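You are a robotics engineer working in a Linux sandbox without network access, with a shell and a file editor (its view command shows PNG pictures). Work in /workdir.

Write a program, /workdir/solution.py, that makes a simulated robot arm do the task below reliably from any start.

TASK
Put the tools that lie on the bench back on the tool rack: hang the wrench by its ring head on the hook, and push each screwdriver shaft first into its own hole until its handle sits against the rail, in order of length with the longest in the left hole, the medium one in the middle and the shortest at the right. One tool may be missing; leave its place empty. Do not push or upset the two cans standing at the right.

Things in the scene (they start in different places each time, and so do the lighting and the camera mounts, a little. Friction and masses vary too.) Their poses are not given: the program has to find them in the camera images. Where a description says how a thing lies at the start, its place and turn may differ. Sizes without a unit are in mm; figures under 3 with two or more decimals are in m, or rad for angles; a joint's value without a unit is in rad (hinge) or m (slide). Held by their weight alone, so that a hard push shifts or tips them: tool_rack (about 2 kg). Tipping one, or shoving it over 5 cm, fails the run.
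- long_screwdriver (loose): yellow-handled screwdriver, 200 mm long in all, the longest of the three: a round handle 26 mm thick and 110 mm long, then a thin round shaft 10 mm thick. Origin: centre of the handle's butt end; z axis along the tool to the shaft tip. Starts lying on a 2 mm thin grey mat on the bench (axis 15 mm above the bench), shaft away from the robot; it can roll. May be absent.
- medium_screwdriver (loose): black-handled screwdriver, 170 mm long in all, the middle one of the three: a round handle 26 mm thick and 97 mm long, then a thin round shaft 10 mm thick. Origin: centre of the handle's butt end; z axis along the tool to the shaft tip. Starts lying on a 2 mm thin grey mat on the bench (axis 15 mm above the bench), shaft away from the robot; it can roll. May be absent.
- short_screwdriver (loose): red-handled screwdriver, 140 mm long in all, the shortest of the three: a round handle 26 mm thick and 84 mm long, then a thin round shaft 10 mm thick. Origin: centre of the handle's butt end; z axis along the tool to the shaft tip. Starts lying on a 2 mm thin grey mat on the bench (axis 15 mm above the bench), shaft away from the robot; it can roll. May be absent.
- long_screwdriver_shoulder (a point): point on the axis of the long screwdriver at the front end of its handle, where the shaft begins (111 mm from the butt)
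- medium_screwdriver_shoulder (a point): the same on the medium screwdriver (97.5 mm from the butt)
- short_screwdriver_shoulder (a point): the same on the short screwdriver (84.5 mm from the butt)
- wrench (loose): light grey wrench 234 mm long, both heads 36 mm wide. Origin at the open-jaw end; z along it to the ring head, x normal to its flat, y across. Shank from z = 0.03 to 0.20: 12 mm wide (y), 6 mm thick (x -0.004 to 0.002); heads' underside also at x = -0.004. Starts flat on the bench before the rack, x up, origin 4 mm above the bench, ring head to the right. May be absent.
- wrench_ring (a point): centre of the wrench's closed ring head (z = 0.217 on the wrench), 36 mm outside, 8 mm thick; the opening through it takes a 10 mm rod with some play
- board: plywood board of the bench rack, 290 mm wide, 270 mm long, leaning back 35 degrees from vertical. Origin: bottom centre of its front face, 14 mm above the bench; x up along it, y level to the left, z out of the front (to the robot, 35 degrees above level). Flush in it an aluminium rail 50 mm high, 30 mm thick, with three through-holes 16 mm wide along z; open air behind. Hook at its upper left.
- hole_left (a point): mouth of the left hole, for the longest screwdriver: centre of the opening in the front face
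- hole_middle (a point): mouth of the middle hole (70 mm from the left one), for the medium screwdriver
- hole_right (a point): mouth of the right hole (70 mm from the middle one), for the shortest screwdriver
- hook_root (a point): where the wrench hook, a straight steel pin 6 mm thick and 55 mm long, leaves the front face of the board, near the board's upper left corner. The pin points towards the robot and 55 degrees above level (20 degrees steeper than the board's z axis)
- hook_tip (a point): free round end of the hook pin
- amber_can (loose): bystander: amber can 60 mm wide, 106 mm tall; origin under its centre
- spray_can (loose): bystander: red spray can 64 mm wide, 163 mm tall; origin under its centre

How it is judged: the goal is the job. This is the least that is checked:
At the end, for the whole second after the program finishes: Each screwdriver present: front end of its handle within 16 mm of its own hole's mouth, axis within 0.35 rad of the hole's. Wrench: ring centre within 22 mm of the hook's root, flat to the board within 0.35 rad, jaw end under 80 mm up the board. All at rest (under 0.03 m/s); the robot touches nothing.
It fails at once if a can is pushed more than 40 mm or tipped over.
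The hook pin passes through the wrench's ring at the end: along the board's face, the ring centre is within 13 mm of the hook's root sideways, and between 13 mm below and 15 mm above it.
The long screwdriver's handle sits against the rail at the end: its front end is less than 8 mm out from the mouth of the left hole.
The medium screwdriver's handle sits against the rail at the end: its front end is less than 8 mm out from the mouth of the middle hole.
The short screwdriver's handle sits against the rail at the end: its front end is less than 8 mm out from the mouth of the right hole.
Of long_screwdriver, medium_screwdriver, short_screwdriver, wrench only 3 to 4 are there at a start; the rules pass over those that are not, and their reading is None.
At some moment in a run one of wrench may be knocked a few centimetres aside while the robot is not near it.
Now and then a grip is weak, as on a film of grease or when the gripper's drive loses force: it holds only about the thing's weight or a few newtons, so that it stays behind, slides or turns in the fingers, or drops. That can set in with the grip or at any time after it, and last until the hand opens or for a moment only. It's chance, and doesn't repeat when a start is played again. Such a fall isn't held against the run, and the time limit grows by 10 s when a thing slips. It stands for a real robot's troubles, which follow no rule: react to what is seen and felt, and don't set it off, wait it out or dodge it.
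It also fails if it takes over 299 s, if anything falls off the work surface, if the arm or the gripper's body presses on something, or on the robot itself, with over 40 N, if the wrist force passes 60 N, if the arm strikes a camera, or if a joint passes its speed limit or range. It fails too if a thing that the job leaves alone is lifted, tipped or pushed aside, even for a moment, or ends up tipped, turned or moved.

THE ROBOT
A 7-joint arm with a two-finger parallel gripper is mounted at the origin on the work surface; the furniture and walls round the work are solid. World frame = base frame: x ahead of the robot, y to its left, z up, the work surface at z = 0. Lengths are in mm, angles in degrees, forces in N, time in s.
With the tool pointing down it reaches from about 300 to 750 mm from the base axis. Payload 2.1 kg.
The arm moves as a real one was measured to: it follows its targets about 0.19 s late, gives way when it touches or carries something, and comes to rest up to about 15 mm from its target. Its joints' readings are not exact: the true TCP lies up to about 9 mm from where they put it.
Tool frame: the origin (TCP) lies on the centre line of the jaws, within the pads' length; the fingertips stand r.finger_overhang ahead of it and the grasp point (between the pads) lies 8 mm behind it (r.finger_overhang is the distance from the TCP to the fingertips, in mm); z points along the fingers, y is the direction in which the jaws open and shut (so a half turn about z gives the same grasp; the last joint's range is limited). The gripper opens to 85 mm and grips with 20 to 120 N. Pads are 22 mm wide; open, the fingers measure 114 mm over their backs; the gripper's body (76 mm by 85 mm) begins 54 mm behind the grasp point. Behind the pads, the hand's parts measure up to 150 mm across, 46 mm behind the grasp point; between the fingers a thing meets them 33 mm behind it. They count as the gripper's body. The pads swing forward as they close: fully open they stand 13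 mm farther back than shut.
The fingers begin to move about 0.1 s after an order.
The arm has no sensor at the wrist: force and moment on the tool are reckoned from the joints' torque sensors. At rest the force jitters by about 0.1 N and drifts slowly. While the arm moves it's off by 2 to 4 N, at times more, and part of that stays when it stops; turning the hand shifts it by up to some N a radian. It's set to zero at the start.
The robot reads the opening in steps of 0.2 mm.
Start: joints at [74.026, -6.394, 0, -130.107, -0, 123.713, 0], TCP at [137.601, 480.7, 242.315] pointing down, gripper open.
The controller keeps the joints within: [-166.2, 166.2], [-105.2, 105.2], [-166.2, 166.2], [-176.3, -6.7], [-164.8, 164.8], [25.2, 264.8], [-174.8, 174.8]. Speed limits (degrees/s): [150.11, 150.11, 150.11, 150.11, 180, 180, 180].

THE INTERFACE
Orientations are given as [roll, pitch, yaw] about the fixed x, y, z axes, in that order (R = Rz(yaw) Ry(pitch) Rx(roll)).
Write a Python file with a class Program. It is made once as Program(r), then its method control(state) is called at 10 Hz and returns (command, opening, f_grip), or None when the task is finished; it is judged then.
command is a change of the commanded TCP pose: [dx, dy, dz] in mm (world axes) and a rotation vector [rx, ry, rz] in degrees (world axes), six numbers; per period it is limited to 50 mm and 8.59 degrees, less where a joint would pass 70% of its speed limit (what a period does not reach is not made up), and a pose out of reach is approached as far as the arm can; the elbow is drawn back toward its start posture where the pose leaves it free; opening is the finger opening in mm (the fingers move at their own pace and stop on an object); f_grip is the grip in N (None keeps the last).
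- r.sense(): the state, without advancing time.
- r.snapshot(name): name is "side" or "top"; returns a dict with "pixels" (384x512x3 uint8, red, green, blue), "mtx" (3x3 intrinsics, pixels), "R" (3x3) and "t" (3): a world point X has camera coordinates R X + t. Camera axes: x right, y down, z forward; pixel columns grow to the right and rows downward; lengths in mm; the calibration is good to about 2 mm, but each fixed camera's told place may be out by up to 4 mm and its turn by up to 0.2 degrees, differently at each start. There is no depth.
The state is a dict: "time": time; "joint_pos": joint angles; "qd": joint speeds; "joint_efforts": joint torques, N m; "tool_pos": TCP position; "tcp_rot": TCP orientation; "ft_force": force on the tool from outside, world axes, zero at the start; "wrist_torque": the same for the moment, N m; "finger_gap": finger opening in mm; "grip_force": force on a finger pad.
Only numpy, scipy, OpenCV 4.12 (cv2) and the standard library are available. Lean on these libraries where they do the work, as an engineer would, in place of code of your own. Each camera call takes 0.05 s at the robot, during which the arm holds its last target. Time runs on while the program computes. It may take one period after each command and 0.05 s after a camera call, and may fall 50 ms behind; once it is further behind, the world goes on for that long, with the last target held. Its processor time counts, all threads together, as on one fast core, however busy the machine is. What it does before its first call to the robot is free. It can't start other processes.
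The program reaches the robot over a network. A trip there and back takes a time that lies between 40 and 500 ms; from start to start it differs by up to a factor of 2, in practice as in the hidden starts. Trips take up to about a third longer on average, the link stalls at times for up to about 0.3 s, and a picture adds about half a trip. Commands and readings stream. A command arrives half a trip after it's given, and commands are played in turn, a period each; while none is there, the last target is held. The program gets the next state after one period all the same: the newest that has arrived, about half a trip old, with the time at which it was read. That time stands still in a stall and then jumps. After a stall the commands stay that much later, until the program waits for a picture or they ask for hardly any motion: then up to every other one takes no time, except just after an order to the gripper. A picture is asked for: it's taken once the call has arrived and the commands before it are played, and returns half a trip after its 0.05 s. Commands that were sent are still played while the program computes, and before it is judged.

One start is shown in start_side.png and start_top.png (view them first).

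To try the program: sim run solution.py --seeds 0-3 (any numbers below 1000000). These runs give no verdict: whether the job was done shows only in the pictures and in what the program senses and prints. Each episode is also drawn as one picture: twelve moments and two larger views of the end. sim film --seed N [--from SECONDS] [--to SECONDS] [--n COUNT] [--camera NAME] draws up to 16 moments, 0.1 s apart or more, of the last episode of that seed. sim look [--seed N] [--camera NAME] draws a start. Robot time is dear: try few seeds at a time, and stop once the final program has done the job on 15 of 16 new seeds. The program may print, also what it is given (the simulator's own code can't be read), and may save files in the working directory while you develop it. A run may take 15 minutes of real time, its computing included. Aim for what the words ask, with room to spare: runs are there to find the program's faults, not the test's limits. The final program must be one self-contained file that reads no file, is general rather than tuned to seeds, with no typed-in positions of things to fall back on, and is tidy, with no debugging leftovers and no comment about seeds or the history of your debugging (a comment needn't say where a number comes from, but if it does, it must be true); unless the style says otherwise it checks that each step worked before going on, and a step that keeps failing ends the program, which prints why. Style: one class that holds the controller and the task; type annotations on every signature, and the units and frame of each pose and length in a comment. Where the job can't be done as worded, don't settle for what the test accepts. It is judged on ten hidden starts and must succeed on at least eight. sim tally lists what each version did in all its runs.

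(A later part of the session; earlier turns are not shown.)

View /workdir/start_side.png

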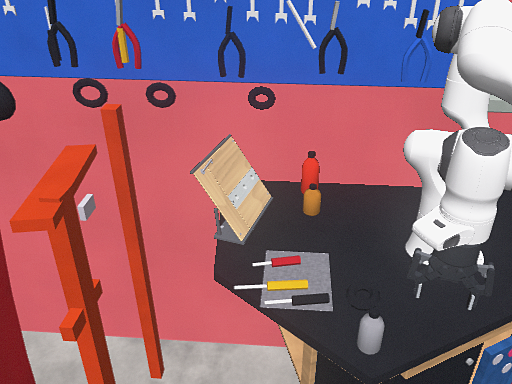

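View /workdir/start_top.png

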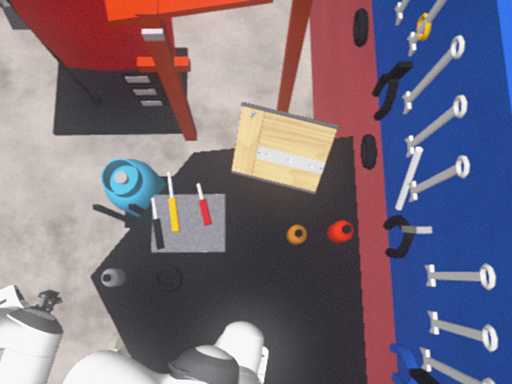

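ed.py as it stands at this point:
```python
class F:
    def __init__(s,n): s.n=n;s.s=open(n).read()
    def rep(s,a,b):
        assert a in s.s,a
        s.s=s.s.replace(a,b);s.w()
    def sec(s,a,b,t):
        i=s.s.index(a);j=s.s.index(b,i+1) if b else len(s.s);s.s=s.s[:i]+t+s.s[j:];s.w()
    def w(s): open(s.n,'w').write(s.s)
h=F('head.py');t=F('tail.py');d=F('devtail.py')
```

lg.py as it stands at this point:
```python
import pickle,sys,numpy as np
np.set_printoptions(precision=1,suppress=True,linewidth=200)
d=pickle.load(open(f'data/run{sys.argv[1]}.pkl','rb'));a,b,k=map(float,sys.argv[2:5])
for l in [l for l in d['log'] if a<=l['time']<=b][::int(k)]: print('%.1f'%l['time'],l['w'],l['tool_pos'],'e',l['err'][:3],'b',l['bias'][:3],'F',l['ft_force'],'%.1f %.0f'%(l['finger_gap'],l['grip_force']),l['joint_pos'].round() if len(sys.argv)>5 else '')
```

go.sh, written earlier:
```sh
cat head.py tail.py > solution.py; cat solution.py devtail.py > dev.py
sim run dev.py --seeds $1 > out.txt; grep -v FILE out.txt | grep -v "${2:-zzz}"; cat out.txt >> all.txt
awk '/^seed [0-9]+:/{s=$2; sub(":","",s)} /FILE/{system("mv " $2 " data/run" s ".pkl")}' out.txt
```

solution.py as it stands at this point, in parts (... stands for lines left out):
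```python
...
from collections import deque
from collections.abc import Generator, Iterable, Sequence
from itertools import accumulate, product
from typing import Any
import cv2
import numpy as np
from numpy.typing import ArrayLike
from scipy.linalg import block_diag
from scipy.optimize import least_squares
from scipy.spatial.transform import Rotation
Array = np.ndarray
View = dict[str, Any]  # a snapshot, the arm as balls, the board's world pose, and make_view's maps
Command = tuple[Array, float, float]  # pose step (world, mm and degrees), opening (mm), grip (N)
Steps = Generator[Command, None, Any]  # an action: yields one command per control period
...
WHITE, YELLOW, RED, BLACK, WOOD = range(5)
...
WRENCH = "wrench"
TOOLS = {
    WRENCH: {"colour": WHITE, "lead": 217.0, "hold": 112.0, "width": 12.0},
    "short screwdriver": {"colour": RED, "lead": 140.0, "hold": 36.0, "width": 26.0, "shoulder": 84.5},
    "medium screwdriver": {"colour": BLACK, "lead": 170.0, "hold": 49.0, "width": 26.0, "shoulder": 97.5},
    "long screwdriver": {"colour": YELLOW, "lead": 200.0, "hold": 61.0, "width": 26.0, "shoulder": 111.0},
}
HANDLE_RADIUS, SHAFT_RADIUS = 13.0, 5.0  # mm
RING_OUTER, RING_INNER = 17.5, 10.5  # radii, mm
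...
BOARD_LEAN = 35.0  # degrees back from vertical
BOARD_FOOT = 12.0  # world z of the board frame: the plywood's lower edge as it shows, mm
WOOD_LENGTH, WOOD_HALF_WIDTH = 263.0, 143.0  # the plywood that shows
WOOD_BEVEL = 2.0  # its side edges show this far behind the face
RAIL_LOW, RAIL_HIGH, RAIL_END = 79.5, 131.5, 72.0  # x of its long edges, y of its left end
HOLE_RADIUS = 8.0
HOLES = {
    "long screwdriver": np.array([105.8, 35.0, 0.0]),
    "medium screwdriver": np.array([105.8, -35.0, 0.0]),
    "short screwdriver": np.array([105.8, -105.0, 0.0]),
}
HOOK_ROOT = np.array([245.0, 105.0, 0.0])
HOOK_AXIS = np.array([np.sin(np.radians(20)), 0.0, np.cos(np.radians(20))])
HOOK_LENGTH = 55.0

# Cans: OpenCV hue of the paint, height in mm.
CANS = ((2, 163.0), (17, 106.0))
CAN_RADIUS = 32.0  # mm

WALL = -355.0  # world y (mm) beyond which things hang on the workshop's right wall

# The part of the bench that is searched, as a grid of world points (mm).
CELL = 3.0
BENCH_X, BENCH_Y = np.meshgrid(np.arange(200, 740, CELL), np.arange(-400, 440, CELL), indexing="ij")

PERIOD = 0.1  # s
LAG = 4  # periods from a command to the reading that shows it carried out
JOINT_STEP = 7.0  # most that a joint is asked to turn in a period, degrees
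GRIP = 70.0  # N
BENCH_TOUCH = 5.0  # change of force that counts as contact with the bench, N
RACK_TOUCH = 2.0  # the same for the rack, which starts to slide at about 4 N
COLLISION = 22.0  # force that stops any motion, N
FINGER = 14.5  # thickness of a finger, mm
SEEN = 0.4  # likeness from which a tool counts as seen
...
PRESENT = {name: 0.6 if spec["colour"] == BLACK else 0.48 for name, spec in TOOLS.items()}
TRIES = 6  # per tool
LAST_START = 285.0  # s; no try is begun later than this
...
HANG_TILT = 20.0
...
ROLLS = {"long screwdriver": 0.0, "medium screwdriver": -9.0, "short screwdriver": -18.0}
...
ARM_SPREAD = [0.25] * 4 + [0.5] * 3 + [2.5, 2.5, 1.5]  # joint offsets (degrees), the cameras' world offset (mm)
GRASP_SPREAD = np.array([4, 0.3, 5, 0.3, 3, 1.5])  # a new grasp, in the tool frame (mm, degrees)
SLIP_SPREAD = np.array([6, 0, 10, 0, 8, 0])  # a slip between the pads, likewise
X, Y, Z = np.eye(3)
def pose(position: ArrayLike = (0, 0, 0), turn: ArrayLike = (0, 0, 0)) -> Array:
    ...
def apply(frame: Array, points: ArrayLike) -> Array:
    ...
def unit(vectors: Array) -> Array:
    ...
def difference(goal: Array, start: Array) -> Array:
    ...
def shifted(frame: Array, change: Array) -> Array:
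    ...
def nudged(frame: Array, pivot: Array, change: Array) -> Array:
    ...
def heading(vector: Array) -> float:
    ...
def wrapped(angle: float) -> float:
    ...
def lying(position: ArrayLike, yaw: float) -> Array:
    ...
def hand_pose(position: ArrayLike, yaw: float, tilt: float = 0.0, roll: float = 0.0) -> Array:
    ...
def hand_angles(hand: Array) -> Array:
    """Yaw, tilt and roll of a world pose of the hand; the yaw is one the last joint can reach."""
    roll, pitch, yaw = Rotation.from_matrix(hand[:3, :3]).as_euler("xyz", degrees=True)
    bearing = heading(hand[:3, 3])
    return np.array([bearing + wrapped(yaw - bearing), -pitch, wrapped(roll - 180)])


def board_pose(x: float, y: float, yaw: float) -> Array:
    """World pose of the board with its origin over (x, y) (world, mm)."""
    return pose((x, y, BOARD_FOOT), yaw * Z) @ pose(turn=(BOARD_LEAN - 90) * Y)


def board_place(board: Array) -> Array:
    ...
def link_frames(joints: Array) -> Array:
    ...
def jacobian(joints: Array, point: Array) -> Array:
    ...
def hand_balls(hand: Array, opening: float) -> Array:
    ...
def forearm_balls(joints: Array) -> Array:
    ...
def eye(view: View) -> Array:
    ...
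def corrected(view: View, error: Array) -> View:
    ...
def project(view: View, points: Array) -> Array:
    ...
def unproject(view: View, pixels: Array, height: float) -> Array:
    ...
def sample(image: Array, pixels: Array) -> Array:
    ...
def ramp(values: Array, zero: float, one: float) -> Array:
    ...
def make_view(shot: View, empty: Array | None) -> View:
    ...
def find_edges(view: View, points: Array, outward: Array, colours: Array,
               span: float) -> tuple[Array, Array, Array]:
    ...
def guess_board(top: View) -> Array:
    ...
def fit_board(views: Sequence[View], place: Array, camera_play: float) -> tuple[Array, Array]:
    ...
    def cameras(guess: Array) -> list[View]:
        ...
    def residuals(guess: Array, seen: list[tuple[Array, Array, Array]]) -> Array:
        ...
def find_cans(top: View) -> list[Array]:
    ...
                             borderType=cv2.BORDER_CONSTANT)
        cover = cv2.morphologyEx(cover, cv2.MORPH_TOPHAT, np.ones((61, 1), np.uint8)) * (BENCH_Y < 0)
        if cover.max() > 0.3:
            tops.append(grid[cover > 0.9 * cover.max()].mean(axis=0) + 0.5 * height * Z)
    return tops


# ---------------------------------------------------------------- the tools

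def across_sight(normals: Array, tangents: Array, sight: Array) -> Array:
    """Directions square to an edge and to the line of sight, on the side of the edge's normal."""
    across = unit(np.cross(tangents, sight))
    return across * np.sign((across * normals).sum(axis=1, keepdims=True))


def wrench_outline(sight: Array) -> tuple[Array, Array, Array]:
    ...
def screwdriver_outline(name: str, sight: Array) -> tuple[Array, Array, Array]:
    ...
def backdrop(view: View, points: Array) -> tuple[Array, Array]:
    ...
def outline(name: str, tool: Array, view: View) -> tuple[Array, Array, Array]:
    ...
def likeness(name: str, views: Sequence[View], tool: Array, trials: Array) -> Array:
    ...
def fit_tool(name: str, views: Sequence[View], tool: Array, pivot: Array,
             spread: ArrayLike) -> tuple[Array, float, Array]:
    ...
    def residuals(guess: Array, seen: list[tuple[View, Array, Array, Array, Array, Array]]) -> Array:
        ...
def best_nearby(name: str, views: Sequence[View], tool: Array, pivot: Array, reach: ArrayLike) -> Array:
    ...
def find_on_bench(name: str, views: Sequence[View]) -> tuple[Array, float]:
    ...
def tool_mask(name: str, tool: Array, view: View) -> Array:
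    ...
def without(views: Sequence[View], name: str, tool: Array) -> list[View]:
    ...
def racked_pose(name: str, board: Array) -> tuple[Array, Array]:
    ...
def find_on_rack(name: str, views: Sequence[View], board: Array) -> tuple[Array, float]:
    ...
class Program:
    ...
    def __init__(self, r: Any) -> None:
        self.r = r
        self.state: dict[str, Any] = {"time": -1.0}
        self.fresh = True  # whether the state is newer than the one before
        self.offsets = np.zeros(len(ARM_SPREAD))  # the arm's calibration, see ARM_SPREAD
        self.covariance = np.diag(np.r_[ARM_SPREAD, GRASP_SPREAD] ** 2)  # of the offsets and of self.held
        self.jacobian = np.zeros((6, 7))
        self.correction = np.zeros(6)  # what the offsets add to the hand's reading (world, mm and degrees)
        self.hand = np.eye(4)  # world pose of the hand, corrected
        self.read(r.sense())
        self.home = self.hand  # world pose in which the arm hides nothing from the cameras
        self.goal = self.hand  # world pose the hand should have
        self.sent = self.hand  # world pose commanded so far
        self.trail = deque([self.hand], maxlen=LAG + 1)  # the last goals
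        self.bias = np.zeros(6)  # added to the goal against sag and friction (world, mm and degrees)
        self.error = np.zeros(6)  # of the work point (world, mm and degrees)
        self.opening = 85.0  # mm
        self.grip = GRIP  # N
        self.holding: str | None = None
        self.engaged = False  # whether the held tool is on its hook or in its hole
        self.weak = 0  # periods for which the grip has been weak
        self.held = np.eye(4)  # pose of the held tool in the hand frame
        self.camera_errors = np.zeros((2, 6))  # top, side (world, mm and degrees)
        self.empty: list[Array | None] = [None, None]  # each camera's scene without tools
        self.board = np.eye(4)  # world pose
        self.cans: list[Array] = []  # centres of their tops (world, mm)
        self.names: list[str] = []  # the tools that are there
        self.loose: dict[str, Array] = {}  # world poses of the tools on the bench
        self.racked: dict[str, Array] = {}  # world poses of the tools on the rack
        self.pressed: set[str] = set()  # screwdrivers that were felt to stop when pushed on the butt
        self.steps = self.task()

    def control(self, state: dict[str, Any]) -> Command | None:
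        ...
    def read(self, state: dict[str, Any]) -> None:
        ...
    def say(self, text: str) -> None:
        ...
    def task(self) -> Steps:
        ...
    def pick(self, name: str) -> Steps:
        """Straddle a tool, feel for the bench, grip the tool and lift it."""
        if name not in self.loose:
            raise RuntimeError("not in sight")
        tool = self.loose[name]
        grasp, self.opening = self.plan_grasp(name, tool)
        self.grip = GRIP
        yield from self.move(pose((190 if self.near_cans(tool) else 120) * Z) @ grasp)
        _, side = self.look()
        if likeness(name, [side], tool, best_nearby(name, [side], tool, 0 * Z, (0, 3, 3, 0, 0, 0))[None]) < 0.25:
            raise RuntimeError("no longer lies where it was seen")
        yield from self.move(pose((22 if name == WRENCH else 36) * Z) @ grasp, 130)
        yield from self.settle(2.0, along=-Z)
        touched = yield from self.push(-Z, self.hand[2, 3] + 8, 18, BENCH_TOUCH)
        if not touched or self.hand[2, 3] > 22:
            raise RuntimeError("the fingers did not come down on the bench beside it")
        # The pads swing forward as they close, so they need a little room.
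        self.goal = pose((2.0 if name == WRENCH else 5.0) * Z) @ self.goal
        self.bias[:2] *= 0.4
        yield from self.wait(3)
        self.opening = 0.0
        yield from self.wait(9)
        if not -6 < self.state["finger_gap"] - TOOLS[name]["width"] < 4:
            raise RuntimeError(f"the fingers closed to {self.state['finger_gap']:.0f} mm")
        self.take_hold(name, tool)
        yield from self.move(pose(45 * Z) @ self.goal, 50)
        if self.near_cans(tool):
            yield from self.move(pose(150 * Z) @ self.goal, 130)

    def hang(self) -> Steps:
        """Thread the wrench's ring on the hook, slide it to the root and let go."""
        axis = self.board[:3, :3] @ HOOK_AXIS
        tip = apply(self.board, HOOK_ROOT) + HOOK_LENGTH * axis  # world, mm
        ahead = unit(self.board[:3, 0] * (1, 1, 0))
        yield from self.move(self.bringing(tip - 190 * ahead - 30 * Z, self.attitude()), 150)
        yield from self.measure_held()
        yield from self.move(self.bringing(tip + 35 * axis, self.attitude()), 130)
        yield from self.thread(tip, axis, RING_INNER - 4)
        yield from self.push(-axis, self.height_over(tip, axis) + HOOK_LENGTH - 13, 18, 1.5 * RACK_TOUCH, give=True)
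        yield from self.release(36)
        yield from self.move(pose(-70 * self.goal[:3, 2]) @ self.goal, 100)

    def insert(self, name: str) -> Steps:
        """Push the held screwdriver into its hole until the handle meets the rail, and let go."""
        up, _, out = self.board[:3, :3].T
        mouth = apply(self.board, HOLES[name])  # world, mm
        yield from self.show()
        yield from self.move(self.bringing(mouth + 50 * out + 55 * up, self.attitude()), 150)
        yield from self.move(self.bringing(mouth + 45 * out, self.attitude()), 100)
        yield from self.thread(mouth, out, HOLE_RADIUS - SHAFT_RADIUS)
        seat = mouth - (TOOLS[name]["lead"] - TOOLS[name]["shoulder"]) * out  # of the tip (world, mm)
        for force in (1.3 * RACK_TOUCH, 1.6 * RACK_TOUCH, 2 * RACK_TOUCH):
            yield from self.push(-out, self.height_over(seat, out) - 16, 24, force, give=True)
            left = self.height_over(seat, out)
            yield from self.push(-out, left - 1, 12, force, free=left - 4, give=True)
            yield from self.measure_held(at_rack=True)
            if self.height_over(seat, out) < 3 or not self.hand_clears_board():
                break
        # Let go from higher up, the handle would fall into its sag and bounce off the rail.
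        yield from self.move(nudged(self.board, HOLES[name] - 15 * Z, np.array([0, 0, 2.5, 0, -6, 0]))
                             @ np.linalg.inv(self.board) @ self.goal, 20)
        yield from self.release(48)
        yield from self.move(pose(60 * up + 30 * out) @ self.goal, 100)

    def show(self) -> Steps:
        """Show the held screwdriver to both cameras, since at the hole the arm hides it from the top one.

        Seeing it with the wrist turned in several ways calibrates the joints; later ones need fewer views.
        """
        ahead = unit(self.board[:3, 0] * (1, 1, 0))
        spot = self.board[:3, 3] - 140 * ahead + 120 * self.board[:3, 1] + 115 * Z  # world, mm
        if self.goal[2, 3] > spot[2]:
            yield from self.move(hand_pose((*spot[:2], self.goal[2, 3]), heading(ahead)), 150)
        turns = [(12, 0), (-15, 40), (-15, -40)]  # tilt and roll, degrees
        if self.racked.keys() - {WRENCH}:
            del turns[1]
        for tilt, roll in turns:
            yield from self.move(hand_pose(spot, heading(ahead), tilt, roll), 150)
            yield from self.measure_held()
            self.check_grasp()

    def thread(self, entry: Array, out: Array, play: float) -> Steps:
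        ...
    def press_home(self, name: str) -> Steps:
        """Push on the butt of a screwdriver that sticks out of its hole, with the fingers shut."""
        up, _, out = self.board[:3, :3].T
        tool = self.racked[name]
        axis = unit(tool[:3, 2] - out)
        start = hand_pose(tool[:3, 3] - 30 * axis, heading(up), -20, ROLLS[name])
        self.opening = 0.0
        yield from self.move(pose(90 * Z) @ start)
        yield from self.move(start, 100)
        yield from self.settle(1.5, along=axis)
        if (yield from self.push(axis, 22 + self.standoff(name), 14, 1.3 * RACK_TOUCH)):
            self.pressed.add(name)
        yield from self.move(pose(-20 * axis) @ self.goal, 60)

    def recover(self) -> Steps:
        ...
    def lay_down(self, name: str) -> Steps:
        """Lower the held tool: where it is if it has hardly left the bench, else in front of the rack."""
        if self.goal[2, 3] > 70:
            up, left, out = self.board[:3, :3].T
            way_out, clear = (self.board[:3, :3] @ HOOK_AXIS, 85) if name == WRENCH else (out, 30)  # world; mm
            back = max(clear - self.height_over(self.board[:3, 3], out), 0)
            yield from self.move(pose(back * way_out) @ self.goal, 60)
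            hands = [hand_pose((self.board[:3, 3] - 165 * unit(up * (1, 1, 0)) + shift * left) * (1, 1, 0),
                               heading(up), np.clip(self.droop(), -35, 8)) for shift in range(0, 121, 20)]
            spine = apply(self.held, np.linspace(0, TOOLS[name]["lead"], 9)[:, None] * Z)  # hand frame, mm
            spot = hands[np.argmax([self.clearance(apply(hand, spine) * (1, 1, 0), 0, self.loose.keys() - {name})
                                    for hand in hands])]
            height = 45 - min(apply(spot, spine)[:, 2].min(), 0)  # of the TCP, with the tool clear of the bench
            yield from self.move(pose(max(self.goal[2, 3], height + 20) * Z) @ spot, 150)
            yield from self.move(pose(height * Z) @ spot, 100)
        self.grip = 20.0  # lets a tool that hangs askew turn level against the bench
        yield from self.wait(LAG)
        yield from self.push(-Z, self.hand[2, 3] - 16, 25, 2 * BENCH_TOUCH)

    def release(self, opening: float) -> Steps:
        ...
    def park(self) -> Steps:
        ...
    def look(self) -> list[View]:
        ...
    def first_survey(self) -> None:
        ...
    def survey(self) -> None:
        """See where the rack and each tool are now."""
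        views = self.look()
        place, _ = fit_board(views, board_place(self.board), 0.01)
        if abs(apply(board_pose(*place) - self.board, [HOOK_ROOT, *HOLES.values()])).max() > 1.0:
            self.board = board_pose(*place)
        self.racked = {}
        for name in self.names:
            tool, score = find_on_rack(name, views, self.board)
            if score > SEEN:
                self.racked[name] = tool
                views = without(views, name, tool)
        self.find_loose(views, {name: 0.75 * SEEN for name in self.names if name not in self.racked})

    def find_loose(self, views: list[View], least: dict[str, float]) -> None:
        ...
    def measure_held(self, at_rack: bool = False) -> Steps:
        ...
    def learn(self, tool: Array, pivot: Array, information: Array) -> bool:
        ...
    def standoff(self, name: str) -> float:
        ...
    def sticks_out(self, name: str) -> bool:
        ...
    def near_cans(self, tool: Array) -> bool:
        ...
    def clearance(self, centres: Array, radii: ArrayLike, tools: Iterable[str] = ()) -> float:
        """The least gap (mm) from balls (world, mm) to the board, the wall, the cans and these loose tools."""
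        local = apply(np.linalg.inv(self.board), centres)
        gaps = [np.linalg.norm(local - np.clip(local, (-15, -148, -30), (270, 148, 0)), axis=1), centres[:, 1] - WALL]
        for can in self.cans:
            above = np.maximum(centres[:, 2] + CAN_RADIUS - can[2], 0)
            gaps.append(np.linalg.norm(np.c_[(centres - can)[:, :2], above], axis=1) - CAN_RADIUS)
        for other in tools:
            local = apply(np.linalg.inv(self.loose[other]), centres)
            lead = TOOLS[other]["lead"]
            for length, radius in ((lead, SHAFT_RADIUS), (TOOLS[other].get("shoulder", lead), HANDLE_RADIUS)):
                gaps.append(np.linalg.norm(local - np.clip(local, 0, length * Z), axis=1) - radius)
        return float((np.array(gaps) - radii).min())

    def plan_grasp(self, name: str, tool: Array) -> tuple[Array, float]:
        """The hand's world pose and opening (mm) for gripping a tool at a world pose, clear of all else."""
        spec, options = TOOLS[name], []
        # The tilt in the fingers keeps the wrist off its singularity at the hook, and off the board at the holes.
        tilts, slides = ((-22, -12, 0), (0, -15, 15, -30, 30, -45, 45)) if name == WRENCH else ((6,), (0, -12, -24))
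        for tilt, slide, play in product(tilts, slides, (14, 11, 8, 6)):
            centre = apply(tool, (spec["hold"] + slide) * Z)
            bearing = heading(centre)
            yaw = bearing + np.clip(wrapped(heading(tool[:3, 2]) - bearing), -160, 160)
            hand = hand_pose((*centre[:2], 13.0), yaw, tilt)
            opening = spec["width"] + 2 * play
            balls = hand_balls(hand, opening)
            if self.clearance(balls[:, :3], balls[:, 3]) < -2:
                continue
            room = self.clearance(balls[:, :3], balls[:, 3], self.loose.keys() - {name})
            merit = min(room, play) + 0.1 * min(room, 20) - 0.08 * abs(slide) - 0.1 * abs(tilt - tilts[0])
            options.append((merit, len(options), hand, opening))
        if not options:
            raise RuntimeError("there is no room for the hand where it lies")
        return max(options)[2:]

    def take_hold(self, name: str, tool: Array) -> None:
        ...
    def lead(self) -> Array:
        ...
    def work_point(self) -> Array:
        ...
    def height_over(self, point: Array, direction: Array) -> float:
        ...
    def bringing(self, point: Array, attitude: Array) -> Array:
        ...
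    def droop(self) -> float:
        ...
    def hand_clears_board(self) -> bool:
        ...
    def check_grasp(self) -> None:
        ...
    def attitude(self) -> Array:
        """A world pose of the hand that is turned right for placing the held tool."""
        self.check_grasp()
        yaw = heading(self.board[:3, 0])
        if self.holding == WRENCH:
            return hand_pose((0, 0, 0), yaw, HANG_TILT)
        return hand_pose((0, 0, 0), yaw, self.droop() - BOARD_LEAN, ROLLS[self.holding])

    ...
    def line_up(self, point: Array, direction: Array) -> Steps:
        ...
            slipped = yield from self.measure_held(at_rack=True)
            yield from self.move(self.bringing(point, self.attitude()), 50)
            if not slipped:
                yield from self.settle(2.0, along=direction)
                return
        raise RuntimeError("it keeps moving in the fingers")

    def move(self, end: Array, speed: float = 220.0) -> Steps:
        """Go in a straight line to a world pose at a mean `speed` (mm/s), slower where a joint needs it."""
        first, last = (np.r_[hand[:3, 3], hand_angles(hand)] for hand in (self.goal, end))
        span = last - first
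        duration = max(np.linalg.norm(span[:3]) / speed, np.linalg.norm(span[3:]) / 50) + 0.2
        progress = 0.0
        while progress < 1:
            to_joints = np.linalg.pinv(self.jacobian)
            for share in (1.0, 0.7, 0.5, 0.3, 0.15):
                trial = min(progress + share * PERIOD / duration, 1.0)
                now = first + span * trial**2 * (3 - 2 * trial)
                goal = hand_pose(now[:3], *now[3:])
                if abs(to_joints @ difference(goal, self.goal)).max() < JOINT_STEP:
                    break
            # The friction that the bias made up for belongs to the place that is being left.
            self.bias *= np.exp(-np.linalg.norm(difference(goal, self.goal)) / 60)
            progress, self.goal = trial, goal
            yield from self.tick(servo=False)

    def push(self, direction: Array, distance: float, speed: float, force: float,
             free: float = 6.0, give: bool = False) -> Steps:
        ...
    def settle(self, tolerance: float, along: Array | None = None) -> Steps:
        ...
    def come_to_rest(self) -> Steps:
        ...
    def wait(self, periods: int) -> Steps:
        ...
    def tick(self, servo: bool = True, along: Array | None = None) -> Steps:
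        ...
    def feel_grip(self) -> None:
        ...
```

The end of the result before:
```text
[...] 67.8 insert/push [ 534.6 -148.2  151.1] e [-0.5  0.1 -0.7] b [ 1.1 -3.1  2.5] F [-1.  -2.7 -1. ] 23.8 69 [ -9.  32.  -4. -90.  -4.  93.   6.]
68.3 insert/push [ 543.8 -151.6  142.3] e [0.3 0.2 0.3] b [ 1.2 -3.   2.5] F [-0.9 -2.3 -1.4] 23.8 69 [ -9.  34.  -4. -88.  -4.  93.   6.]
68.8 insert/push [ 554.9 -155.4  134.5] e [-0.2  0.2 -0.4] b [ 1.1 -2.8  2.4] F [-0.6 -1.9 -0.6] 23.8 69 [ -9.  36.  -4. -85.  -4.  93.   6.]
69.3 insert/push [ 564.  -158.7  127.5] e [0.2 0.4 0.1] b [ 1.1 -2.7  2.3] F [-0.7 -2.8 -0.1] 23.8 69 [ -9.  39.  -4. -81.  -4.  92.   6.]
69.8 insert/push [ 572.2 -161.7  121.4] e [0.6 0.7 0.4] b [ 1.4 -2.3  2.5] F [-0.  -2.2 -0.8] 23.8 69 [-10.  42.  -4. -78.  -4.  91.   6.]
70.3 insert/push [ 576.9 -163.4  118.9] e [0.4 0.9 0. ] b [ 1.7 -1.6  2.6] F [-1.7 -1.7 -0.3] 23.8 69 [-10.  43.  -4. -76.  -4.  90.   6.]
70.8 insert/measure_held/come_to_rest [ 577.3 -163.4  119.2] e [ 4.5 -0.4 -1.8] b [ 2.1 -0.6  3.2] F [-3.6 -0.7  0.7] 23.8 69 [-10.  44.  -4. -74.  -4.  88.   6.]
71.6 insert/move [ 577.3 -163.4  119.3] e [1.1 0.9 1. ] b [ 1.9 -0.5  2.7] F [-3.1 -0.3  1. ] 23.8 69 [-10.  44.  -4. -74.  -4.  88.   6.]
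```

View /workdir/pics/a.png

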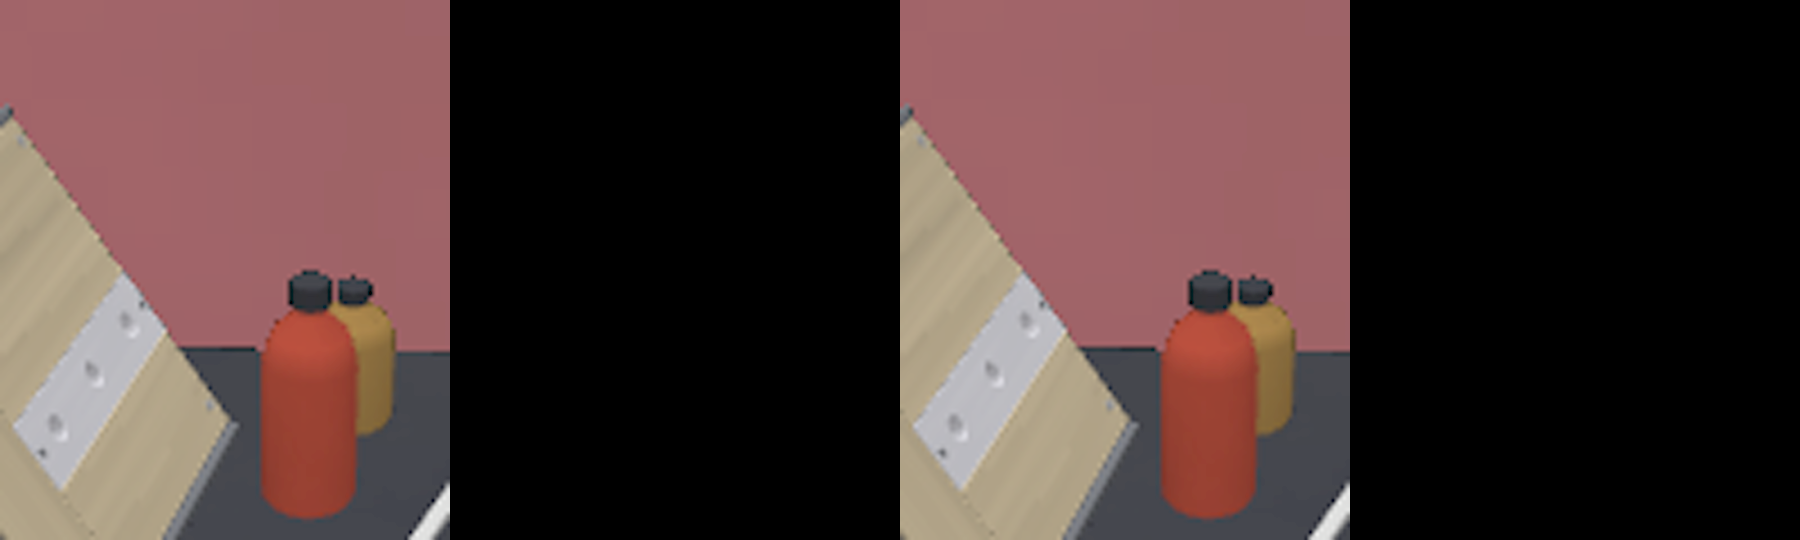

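```bash
cd /workdir && cp solution.py v13.py && python3 - <<'E'
from ed import *
h.rep('''CAN_RADIUS = 32.0  # mm
''','''CAN_RADIUS = 32.0  # mm
CAN_ROOM = 22.0  # gap to a can that is aimed for, mm
''')
h.rep('''def board_pose(x''','''def between(start: Array, end: Array, share: float) -> Array:
    """The hand's world pose at a share (0 to 1) of the straight way between two world poses."""
    first, last = (np.r_[hand[:3, 3], hand_angles(hand)] for hand in (start, end))
    now = first + share * (last - first)
    return hand_pose(now[:3], *now[3:])


def board_pose(x''')
h.rep('''# ---------------------------------------------------------------- the tools
''','''def can_distance(top: Array, points: Array) -> Array:
    """Distance (mm) of world points (mm) from a round-shouldered can with its top at `top` (world, mm)."""
    above = np.maximum(points[:, 2] + CAN_RADIUS - top[2], 0)
    return np.linalg.norm(np.c_[(points - top)[:, :2], above], axis=1) - CAN_RADIUS


# ---------------------------------------------------------------- the tools
''')
t.rep('''        for can in self.cans:
            above = np.maximum(centres[:, 2] + CAN_RADIUS - can[2], 0)
            gaps.append(np.linalg.norm(np.c_[(centres - can)[:, :2], above], axis=1) - CAN_RADIUS)
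''','''        gaps += [can_distance(can, centres) for can in self.cans]
''')
t.rep('''    def plan_grasp(''','''    def can_gap(self, hands: Iterable[Array]) -> float:
        """The least gap (mm) from the cans to the hand and what it holds, over world poses of the hand."""
        balls = hand_balls(np.eye(4), self.state["finger_gap"] if self.holding else self.opening)
        if self.holding:
            spine = np.linspace(0, TOOLS[self.holding]["lead"], 15)[:, None] * Z
            balls = np.vstack([balls, np.c_[apply(self.held, spine), np.full(len(spine), HANDLE_RADIUS)]])
        return min((float((can_distance(can, apply(hand, balls[:, :3])) - balls[:, 3]).min())
                    for hand in hands for can in self.cans), default=np.inf)

    def choose_lift(self, mouth: Array, heights: Sequence[float], lifts: Sequence[float]) -> None:
        """Take the first of `lifts` that leaves the cans room with the tip at `heights` over `mouth` (world, mm)."""
        for lift in lifts:
            self.lift = lift
            if self.can_gap(self.bringing(mouth + h * self.way_out(), self.attitude()) for h in heights) > CAN_ROOM:
                return

    def plan_grasp(''')
t.rep('''self.droop() - BOARD_LEAN, ROLLS[self.holding])
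''','''self.droop() - BOARD_LEAN - self.lift, ROLLS[self.holding])

    def way_out(self) -> Array:
        """The world direction in which the held tool would leave its hook or hole."""
        return self.board[:3, :3] @ (HOOK_AXIS if self.holding == WRENCH else apply(pose(turn=self.lift * Y), Z))
''')
t.rep('''        self.weak = 0  # periods''','''        self.lift = 0.0  # degrees by which a screwdriver is held steeper than its hole, to pass over a can
        self.weak = 0  # periods''')
t.rep('''        axis = self.board[:3, :3] @ HOOK_AXIS
''','''        axis = self.way_out()
''')
t.rep("yield from self.move(self.bringing(tip - 190 * ahead - 30 * Z, self.attitude()), 150)","yield from self.carry(self.bringing(tip - 190 * ahead - 30 * Z, self.attitude()))")
t.sec('''        yield from self.move(self.bringing(mouth + 50 * out + 55 * up''','''        yield from self.release(48)''','''        self.lift = 0.0
        yield from self.carry(self.bringing(mouth + 50 * out + 55 * up, self.attitude()))
        self.choose_lift(mouth, range(-10, 50, 5), (0, 5, 10))
        yield from self.move(self.bringing(mouth + 45 * self.way_out(), self.attitude()), 100)
        yield from self.thread(mouth, self.way_out(), HOLE_RADIUS - SHAFT_RADIUS)
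        if entry_lift := self.lift:
            # Deeper in, the hole leaves the shaft room for only a little slant.
            self.choose_lift(mouth, range(-50, -5, 5), (0, 3))
            yield from self.lower_handle(HOLES[name], entry_lift - self.lift, 0.0)
        axis = self.way_out()
        seat = mouth - (TOOLS[name]["lead"] - TOOLS[name]["shoulder"]) * axis  # of the tip (world, mm)
        for force in (1.3 * RACK_TOUCH, 1.6 * RACK_TOUCH, 2 * RACK_TOUCH):
            yield from self.push(-axis, self.height_over(seat, axis) - 16, 24, force, give=True)
            left = self.height_over(seat, axis)
            yield from self.push(-axis, left - 1, 12, force, free=left - 4, give=True)
            yield from self.measure_held(at_rack=True)
            if self.height_over(seat, axis) < 3 or not self.hand_clears_board():
                break
        # Let go from higher up, the handle would fall into its sag and bounce off the rail.
        yield from self.lower_handle(HOLES[name] - 15 * Z, self.lift + 6, 2.5)
''')
t.rep('''    def show(self)''','''    def lower_handle(self, pivot: Array, angle: float, back: float) -> Steps:
        """Swing the handle down by `angle` about `pivot` (board frame, mm), drawing it `back` (mm) from the rail."""
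        swing = nudged(self.board, pivot, np.r_[back * Z, -angle * Y]) @ np.linalg.inv(self.board)
        yield from self.move(swing @ self.goal, 20)

    def show(self)''')
t.rep('''        self.opening = 0.0
        yield from self.move(pose(90 * Z) @ start)
''','''        self.opening = 0.0
        if self.can_gap(pose(rise * Z) @ start for rise in range(0, 90, 10)) < 0.5 * CAN_ROOM:
            raise RuntimeError("a can stands where the fingers would have to push it home")
        yield from self.move(pose(90 * Z) @ start)
''')
t.rep('''            way_out, clear = (self.board[:3, :3] @ HOOK_AXIS, 85) if name == WRENCH else (out, 30)  # world; mm
            back = max(clear - self.height_over(self.board[:3, 3], out), 0)
            yield from self.move(pose(back * way_out) @ self.goal, 60)
''','''            back = max((85 if name == WRENCH else 30) - self.height_over(self.board[:3, 3], out), 0)  # mm
            yield from self.move(pose(back * self.way_out()) @ self.goal, 60)
''')
t.rep("yield from self.move(pose(max(self.goal[2, 3], height + 20) * Z) @ spot, 150)","yield from self.carry(pose(max(self.goal[2, 3], height + 20) * Z) @ spot)")
t.rep('''    def move(self, end''','''    def carry(self, end: Array) -> Steps:
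        """Take the hand to a world pose, rising first if the straight way passes close to a can."""
        for level in range(0, 261, 20):  # least world z of the TCP on the way, mm
            first, last = (pose(max(level - hand[2, 3], 0) * Z) @ hand for hand in (self.goal, end))
            if self.can_gap(between(first, last, share) for share in np.linspace(0, 1, 16)) > CAN_ROOM:
                break
        for stop in (first, last, end):
            if abs(difference(stop, self.goal)).max() > 0.1:
                yield from self.move(stop, 150)

    def move(self, end''')
t.rep('''        first, last = (np.r_[hand[:3, 3], hand_angles(hand)] for hand in (self.goal, end))
        span = last - first
        duration = max(np.linalg.norm(span[:3]) / speed, np.linalg.norm(span[3:]) / 50) + 0.2
        progress = 0.0
''','''        start, progress = self.goal, 0.0
        duration = 0.2 + max(np.linalg.norm((end - start)[:3, 3]) / speed,
                             np.linalg.norm(hand_angles(end) - hand_angles(start)) / 50)
''')
t.rep('''                now = first + span * trial**2 * (3 - 2 * trial)
                goal = hand_pose(now[:3], *now[3:])
''','''                goal = between(start, end, trial**2 * (3 - 2 * trial))
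''')
t.rep('''        """See where the rack and each tool are now."""
        views = self.look()
''','''        """See where the rack and each tool are now, and that the cans still stand where they stood."""
        views = self.look()
        cans = find_cans(views[0])
        if any(all(np.linalg.norm(now - before) > CAN_RADIUS for now in cans) for before in self.cans):
            raise RuntimeError("a can has been upset")
''')
E
cat head.py tail.py > solution.py; awk 'length>120' solution.py
cat > t6.py <<'E'
import pickle,glob,time
from solution import *
np.set_printoptions(precision=0,suppress=True,linewidth=200)
for f in sorted(glob.glob('data/run*.pkl')):
    d=pickle.load(open(f,'rb'));L=d['looks']
    try: home=L[0]['v'][0]['hand']
    except Exception as e: print(f,'skip');continue
    C=[find_cans(l['v'][0]) for l in L if np.linalg.norm((l['v'][0]['hand']-home)[:3,3])<60]
    print(f,[len(c) for c in C],np.array([max(np.linalg.norm(a-b) for a,b in zip(c,C[0])) for c in C]))
# reach
d=pickle.load(open('data/run7.pkl','rb'));l=[l for l in d['log'] if l['time']>66][0]
E=np.linalg.inv(link_frames(l['joint_pos'])[-1])@l['hand'];print(E[:3,3])
P=Program.__new__(Program);P.state={'finger_gap':24};P.opening=0
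for pl,cans in (((552,-132,-14),[(457,-192,163)]),((562,-140,-25),[(386,-187,163)]),((580,-155,-10),[(498,-190,163)]),((580,-155,-25),[(470,-200,163)])):
  P.board=board_pose(*pl);P.cans=[np.array(c,float) for c in cans]
  for n in list(TOOLS)[1:]:
    P.holding=n;P.held=np.linalg.inv(hand_pose(0*Z,0,6))@lying(-TOOLS[n]['hold']*X,0);m=apply(P.board,HOLES[n]);o=[]
    for P.lift in (0,5,10): o.append(P.can_gap(P.bringing(m+h*P.way_out(),P.attitude()) for h in range(-10,50,5)))
    G=P.bringing(m-10*P.way_out(),P.attitude());q=np.array(l['joint_pos'])
    for i in range(60):
        H=link_frames(q)[-1]@E;q=q+0.3*np.linalg.pinv(jacobian(q,H[:3,3]))@difference(G,H)
    wall=min((b[:,1]-b[:,3]).min() for b in (hand_balls(G,24),forearm_balls(q)))
    for P.lift in (0,3): o.append(P.can_gap(P.bringing(m+h*P.way_out(),P.attitude()) for h in range(-50,-5,5)))
    print(pl,n[:4],np.array(o),q,round(wall))
E
python3 t6.py
```

```text
data/run0.pkl [2, 2, 2, 2, 2, 2] [0. 2. 2. 2. 3. 2.]
data/run1.pkl [2, 2, 2, 2] [0. 2. 2. 2.]
data/run10.pkl [2, 2, 2, 2, 2, 2, 2, 2, 2, 2] [0. 2. 1. 1. 1. 1. 1. 1. 1. 1.]
data/run11.pkl [2, 2, 2, 2, 2, 2, 2, 2, 2, 2, 2, 2, 2, 2, 2, 2] [0. 6. 7. 6. 7. 7. 7. 6. 7. 7. 7. 7. 6. 7. 7. 7.]
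data/run12.pkl [2, 2, 2, 2, 2, 2, 2, 2] [0. 3. 3. 3. 3. 3. 3. 3.]
data/run2.pkl [2, 2, 2, 2] [0. 2. 2. 2.]
data/run3.pkl [2, 2, 2, 2] [0. 0. 0. 1.]
data/run5.pkl [2, 2, 2, 2, 2, 2, 2, 2, 2, 2, 2, 2, 2, 2, 2] [0. 2. 2. 2. 2. 2. 1. 2. 2. 1. 1. 2. 2. 1. 2.]
data/run6.pkl [2, 2, 2, 2, 2, 2, 2, 2, 2, 2, 2, 2, 2, 2, 2, 2, 2, 2] [0. 1. 2. 1. 2. 1. 1. 1. 1. 2. 2. 1. 2. 2. 1. 2. 2. 1.]
data/run7.pkl [2, 2, 2, 2, 2, 2] [0. 1. 1. 1. 1. 1.]
data/run8.pkl [2, 2, 2, 2, 2, 2] [0. 1. 1. 1. 1. 1.]
data/run9.pkl [2, 2, 2, 2] [0. 4. 4. 4.]
data/run905.pkl [2, 2] [0. 2.]
[ -5.  -8. 270.]
(552, -132, -14) shor [ 9. 20. 31. 11. 17.] [-10.  42.  -7. -74. -16.  80.  -7.] -280
(552, -132, -14) medi [25. 35. 44. 27. 32.] [-10.  40.  -4. -75.  -7.  76.  -3.] -219
(552, -132, -14) long [72. 78. 85. 72. 75.] [-10.  37.  -2. -77.   2.  76.   2.] -182
(562, -140, -25) shor [44. 60. 74. 59. 65.] [-12.  44.  -8. -70. -10.  76.  -1.] -286
(562, -140, -25) medi [ 74.  87. 100.  79.  86.] [-12.  43.  -5. -70.  -1.  73.   4.] -244
(562, -140, -25) long [121. 130. 140. 128. 132.] [-12.  40.  -3. -72.   8.  74.  10.] -221
(580, -155, -10) shor [18. 27. 36. 25. 29.] [-11.  51.  -8. -59. -18.  75. -13.] -302
(580, -155, -10) medi [ 8. 19. 29.  8. 15.] [-10.  48.  -5. -61. -10.  72.  -8.] -242
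(580, -155, -10) long [44. 52. 60. 44. 48.] [-10.  44.  -2. -65.  -1.  71.  -2.] -193
(580, -155, -25) shor [10. 22. 33. 11. 17.] [-13.  50.  -8. -60. -10.  71.  -2.] -301
(580, -155, -25) medi [29. 40. 49. 31. 37.] [-13.  49.  -6. -59.  -2.  69.   3.] -259
(580, -155, -25) long [78. 84. 91. 78. 81.] [-13.  46.  -3. -62.   7.  70.   9.] -236
```

```bash
cd /workdir && python3 - <<'E'
from ed import *
t.rep("< 0.5 * CAN_ROOM:","< CAN_ROOM:")
h.rep("CAN_ROOM = 22.0  # gap to a can that is aimed for, mm","CAN_ROOM = 22.0  # planned gap to a can, mm; it covers the arm's sag and the coarse shapes")
E
bash go.sh 202 | sed 's/q \[[^]]*\]//' ; sim tally | tail -2; python3 lg.py 202 59 77 5
```

```text
seed 202: ran (154.89 s, 5.3 s of it while the program computed)
  peaks (forces smoothed over 0.04 s; joint_speed as a share of its limit): {'wrist_N': 10.5, 'joint_speed': 0.4}
  printed:
      0.0 s  On the bench: wrench, short screwdriver, medium screwdriver, long screwdriver.
     17.5 s    meas 0.97 dtip [-2.2 -2.9  4.2] chi 500>0 droop -13.1 at [-138.1    2.3  129.3] f 68
     20.7 s    meas 0.91 dtip [ 0.4 -2.   0.1] chi 27>1 droop -13.3 at [ 2.2  2.3 27. ] f 68
     26.5 s    meas 0.88 dtip [ 0.1 -0.3  0.1] chi 2>0 droop -13.4 at [ -4.8   0.3 -14.2] f 68
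     33.8 s    survey [0.96, 0.06, 0.09, 0.06]  dB 0.7 wre[241.5 105.2   5.6]4d | lon[376. 191.]-2d sho[404. 109.]-4d med[348. 258.]-2d
     47.5 s    meas 0.84 dtip [1.8 1.2 0.3] chi 54>0 droop 6.0 at [-27.4 227.4  99. ] f 69
     50.5 s    meas 0.95 dtip [ 0.3 -4.4  0.3] chi 127>1 droop 5.6 at [-68.1 230.   82.7] f 69
     55.0 s    meas 1.0 dtip [-0.6 -0.9 -0.4] chi 7>0 droop 5.7 at [-68.9 220.8  81.8] f 69
     59.5 s    meas 0.97 dtip [-1.1 -0.7  0.5] chi 19>1 droop 5.7 at [ 2.6 -2.  24.1] f 69
     64.8 s    meas 0.94 dtip [ 0.2 -0.2  0.3] chi 4>2 droop 5.7 at [ -2.5   0.2 -15.3] f 69
     69.2 s    meas 0.98 dtip [-0.1  0.  -0.1] chi 0>0 droop 5.7 at [ -1.3  -0.8 -56.3] f 69
     76.2 s    survey [0.96, 0.92, 0.2, 0.06]  dB 5.9 wre[241.6 105.4   5.4]4d sho[ 101.6 -105.4    2.5]12d | lon[376. 191.]-2d med[348. 258.]-2d
     89.9 s    meas 0.74 dtip [2.3 1.6 0.9] chi 86>1 droop 5.9 at [-14.8 154.8  84.4] f 69
     93.6 s    meas 0.82 dtip [-0.4  0.2 -0.2] chi 2>0 droop 6.1 at [-63.4 148.9  64.3] f 69
     98.1 s    meas 0.88 dtip [ 0.1 -0.1  0.5] chi 3>0 droop 6.1 at [-5.   2.2 31.9] f 69
    103.8 s    meas 0.93 dtip [-0.   0.  -0.1] chi 0>0 droop 6.1 at [  0.4  -0.7 -15.1] f 69
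    108.0 s    meas 0.86 dtip [-0.   0.  -0.1] chi 0>0 droop 6.1 at [ -2.   -2.2 -70.8] f 69
    114.7 s    survey [0.96, 0.93, 0.76, 0.06]  dB 0.0 wre[241.7 105.4   5.5]4d sho[ 102.2 -105.3    2.7]13d med[101.6 -34.8   4.8]13d | lon[376. 191.]-2d
    128.0 s    meas 0.9 dtip [2.1 0.3 0.8] chi 42>0 droop 6.0 at [-4.2 86.3 71.9] f 29
    131.5 s    meas 1.0 dtip [-0.4  0.  -0.1] chi 2>1 droop 6.1 at [-59.4  78.1  47.5] f 29
    135.7 s    meas 0.97 dtip [ 0.4  0.1 -0.1] chi 3>0 droop 6.1 at [-5.   0.6 32.4] f 29
    141.5 s    meas 0.97 dtip [ 0.1 -0.   0.1] chi 2>1 droop 6.1 at [  0.2  -0.1 -14.5] f 29
    146.2 s    meas 0.96 dtip [-0.4  0.2 -0.7] chi 23>9 droop 6.1 at [ -1.5  -0.4 -88.9] f 29
    152.9 s    survey [0.96, 0.93, 0.78, 0.8]  dB 0.0 wre[241.7 105.5   5.5]4d sho[ 102.1 -105.3    2.8]13d med[101.8 -34.7   4.6]14d lon[101.6  35.4   4.6]13d | 
    152.9 s  wrench: on the hook
    152.9 s  short screwdriver: 2.8 mm from the rail
    152.9 s  medium screwdriver: 4.6 mm from the rail
    152.9 s  long screwdriver: 4.6 mm from the rail
seed 202 drawn, picture: /workdir/pics/film_58_202.png
1 run
version 14, dev.py: 1 runs, on seeds 202; peak wrist force 10 N, highest fall 23 mm, largest shift of a thing to be left alone 0 mm
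The program as it stands hasn't run.
59.1 insert/thread/line_up/measure_held/come_to_rest [ 493.9 -232.4  183.8] e [-0.6  3.   3.3] b [0. 0. 0.] F [ 1.3  1.2 -1.2] 23.8 69 
60.2 insert/thread/line_up/move [ 494.7 -232.   184.2] e [0.4 1.7 3.4] b [0. 0. 0.] F [ 0.8 -0.1 -2.3] 23.8 69 
60.7 insert/thread/line_up/settle [ 495.4 -232.1  184.7] e [1.  1.2 0.6] b [1.2 1.3 0.9] F [ 0.4  0.  -1.6] 23.8 69 
61.2 insert/thread/push [ 495.8 -230.6  186.9] e [-0.3 -0.2 -0.2] b [1.4 1.5 1. ] F [ 0.6 -0.2 -1.9] 23.8 69 
61.7 insert/thread/push [ 498.4 -231.7  183.6] e [0.4 0.  0.4] b [1.3 1.3 0.9] F [-0.1 -0.3 -1.8] 23.8 69 
62.2 insert/thread/push [ 501.8 -233.1  180.5] e [0.4 0.3 0.3] b [1.6 1.5 1.2] F [-0.5  0.8 -0.7] 23.8 69 
62.7 insert/thread/push [ 506.6 -234.2  175.9] e [ 0.3 -0.   0.3] b [1.8 1.6 1.4] F [ 0.5  0.3 -2.4] 23.8 69 
63.2 insert/thread/push [ 511.3 -235.3  171.6] e [ 0.  -0.2  0.1] b [1.9 1.5 1.5] F [ 0.2  0.4 -1.8] 23.8 69 
63.7 insert/thread/push [ 515.9 -236.6  167.2] e [-0.  -0.1 -0. ] b [1.9 1.4 1.5] F [-0.3 -0.1 -2.7] 23.8 69 
64.2 insert/thread/measure_held/come_to_rest [ 520.3 -237.9  162.7] e [-1.   0.2  1. ] b [1.9 1.4 1.5] F [ 0.3  0.1 -2. ] 23.8 69 
64.7 insert/thread/measure_held/come_to_rest [ 523.8 -238.9  158.9] e [-1.8  0.6  2. ] b [1.9 1.4 1.5] F [ 0.6  0.2 -1.7] 23.8 69 
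65.7 insert/lower_handle/move [ 524.1 -238.9  159.3] e [-2.1  0.4  1.8] b [1.6 1.2 1.3] F [ 0.5  0.5 -2. ] 23.8 69 
66.2 insert/push [ 525.1 -241.6  149.3] e [0.8 1.3 0.6] b [1.6 1.3 1.3] F [ 1.1  0.4 -1.4] 23.8 69 
66.7 insert/push [ 523.1 -239.2  148.8] e [ 0.2 -0.5  0.3] b [2.  1.7 1.6] F [ 1.2  0.1 -2.6] 23.8 69 
67.2 insert/push [ 526.6 -239.1  144.9] e [-0.2 -1.5  0.3] b [1.6 0.9 1.4] F [ 1.3 -0.2 -1.4] 23.8 69 
67.7 insert/push [ 532.5 -241.7  138. ] e [ 0.8 -0.5  1.1] b [1.9 0.3 1.9] F [ 0.7  0.5 -1.8] 23.8 69 
68.2 insert/push [ 542.  -244.6  131. ] e [ 0.   0.2 -0.1] b [2.1 0.3 2.1] F [ 0.8  0.3 -2.2] 23.8 69 
68.7 insert/measure_held/come_to_rest [ 547.  -246.2  127. ] e [ 3.5 -0.3 -3.4] b [2.  0.5 2. ] F [-2.7  0.8 -0.3] 23.8 69 
69.2 insert/lower_handle/move [ 548.9 -246.8  126.8] e [ 3.5  0.1 -4.6] b [2.  0.5 2. ] F [-1.9  1.2  1.3] 23.8 69 
70.2 insert/lower_handle/move [ 550.8 -247.4  124.3] e [ 1.5  1.3 -1.9] b [1.6 0.4 1.6] F [-2.1  0.7  3.6] 23.8 69 
70.7 insert/release/wait [ 551.7 -247.1  119.3] e [-5.1  2.7 -2.8] b [1.6 0.4 1.6] F [ 1.  -0.8  0.8] 23.8 69 
71.2 insert/release/wait [ 549.7 -245.2  114.9] e [-3.1  0.8  1.6] b [1.6 0.4 1.6] F [ 1.2 -0.2 -0.9] 48.0 0 
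71.7 insert/move [ 549.8 -244.9  114.9] e [-3.2  0.6  1.6] b [1.  0.2 1. ] F [ 1.  -0.6 -1.1] 48.0 0 
72.2 insert/move [ 557.  -245.9  146.9] e [-4.6 -0.1 10.1] b [0.5 0.1 0.5] F [ 1.6 -0.4 -2.7] 48.0 0 
72.7 park/move [ 560.3 -246.6  180.5] e [-4.3 -0.4  8.7] b [0.3 0.1 0.3] F [ 1.1  0.2 -2.7] 48.0 0 
73.2 park/move [ 559.2 -240.   204.9] e [-8.5  2.3  6.7] b [0.1 0.  0.1] F [ 2.  -1.1 -1.7] 48.0 0 
73.7 park/move [ 520.1 -159.   210.9] e [-12.6  -1.8   3.5] b [0. 0. 0.] F [ 2.2 -0.4 -1.4] 48.0 0 
74.2 park/move [461.  -56.2 215.6] e [-10.5  -2.8   2.8] b [0. 0. 0.] F [ 2.3 -1.8 -1.7] 48.0 0 
74.7 park/move [359.4 118.5 225.8] e [-8.5 -0.6  0.1] b [0. 0. 0.] F [ 0.6  0.7 -0.3] 48.0 0 
75.2 park/move [257.8 278.1 231. ] e [-7.2 16.3  2.4] b [0. 0. 0.] F [ 0.2  0.2 -2.2] 48.0 0 
75.7 park/move [178.2 407.5 240.5] e [-4.4 21.7 -1.6] b [0. 0. 0.] F [-0.5  0.7  0.2] 48.0 0 
76.2 pick/move [140.7 472.3 239. ] e [3.8 8.4 1.7] b [0. 0. 0.] F [-0.6  2.3 -0.5] 48.0 0
```

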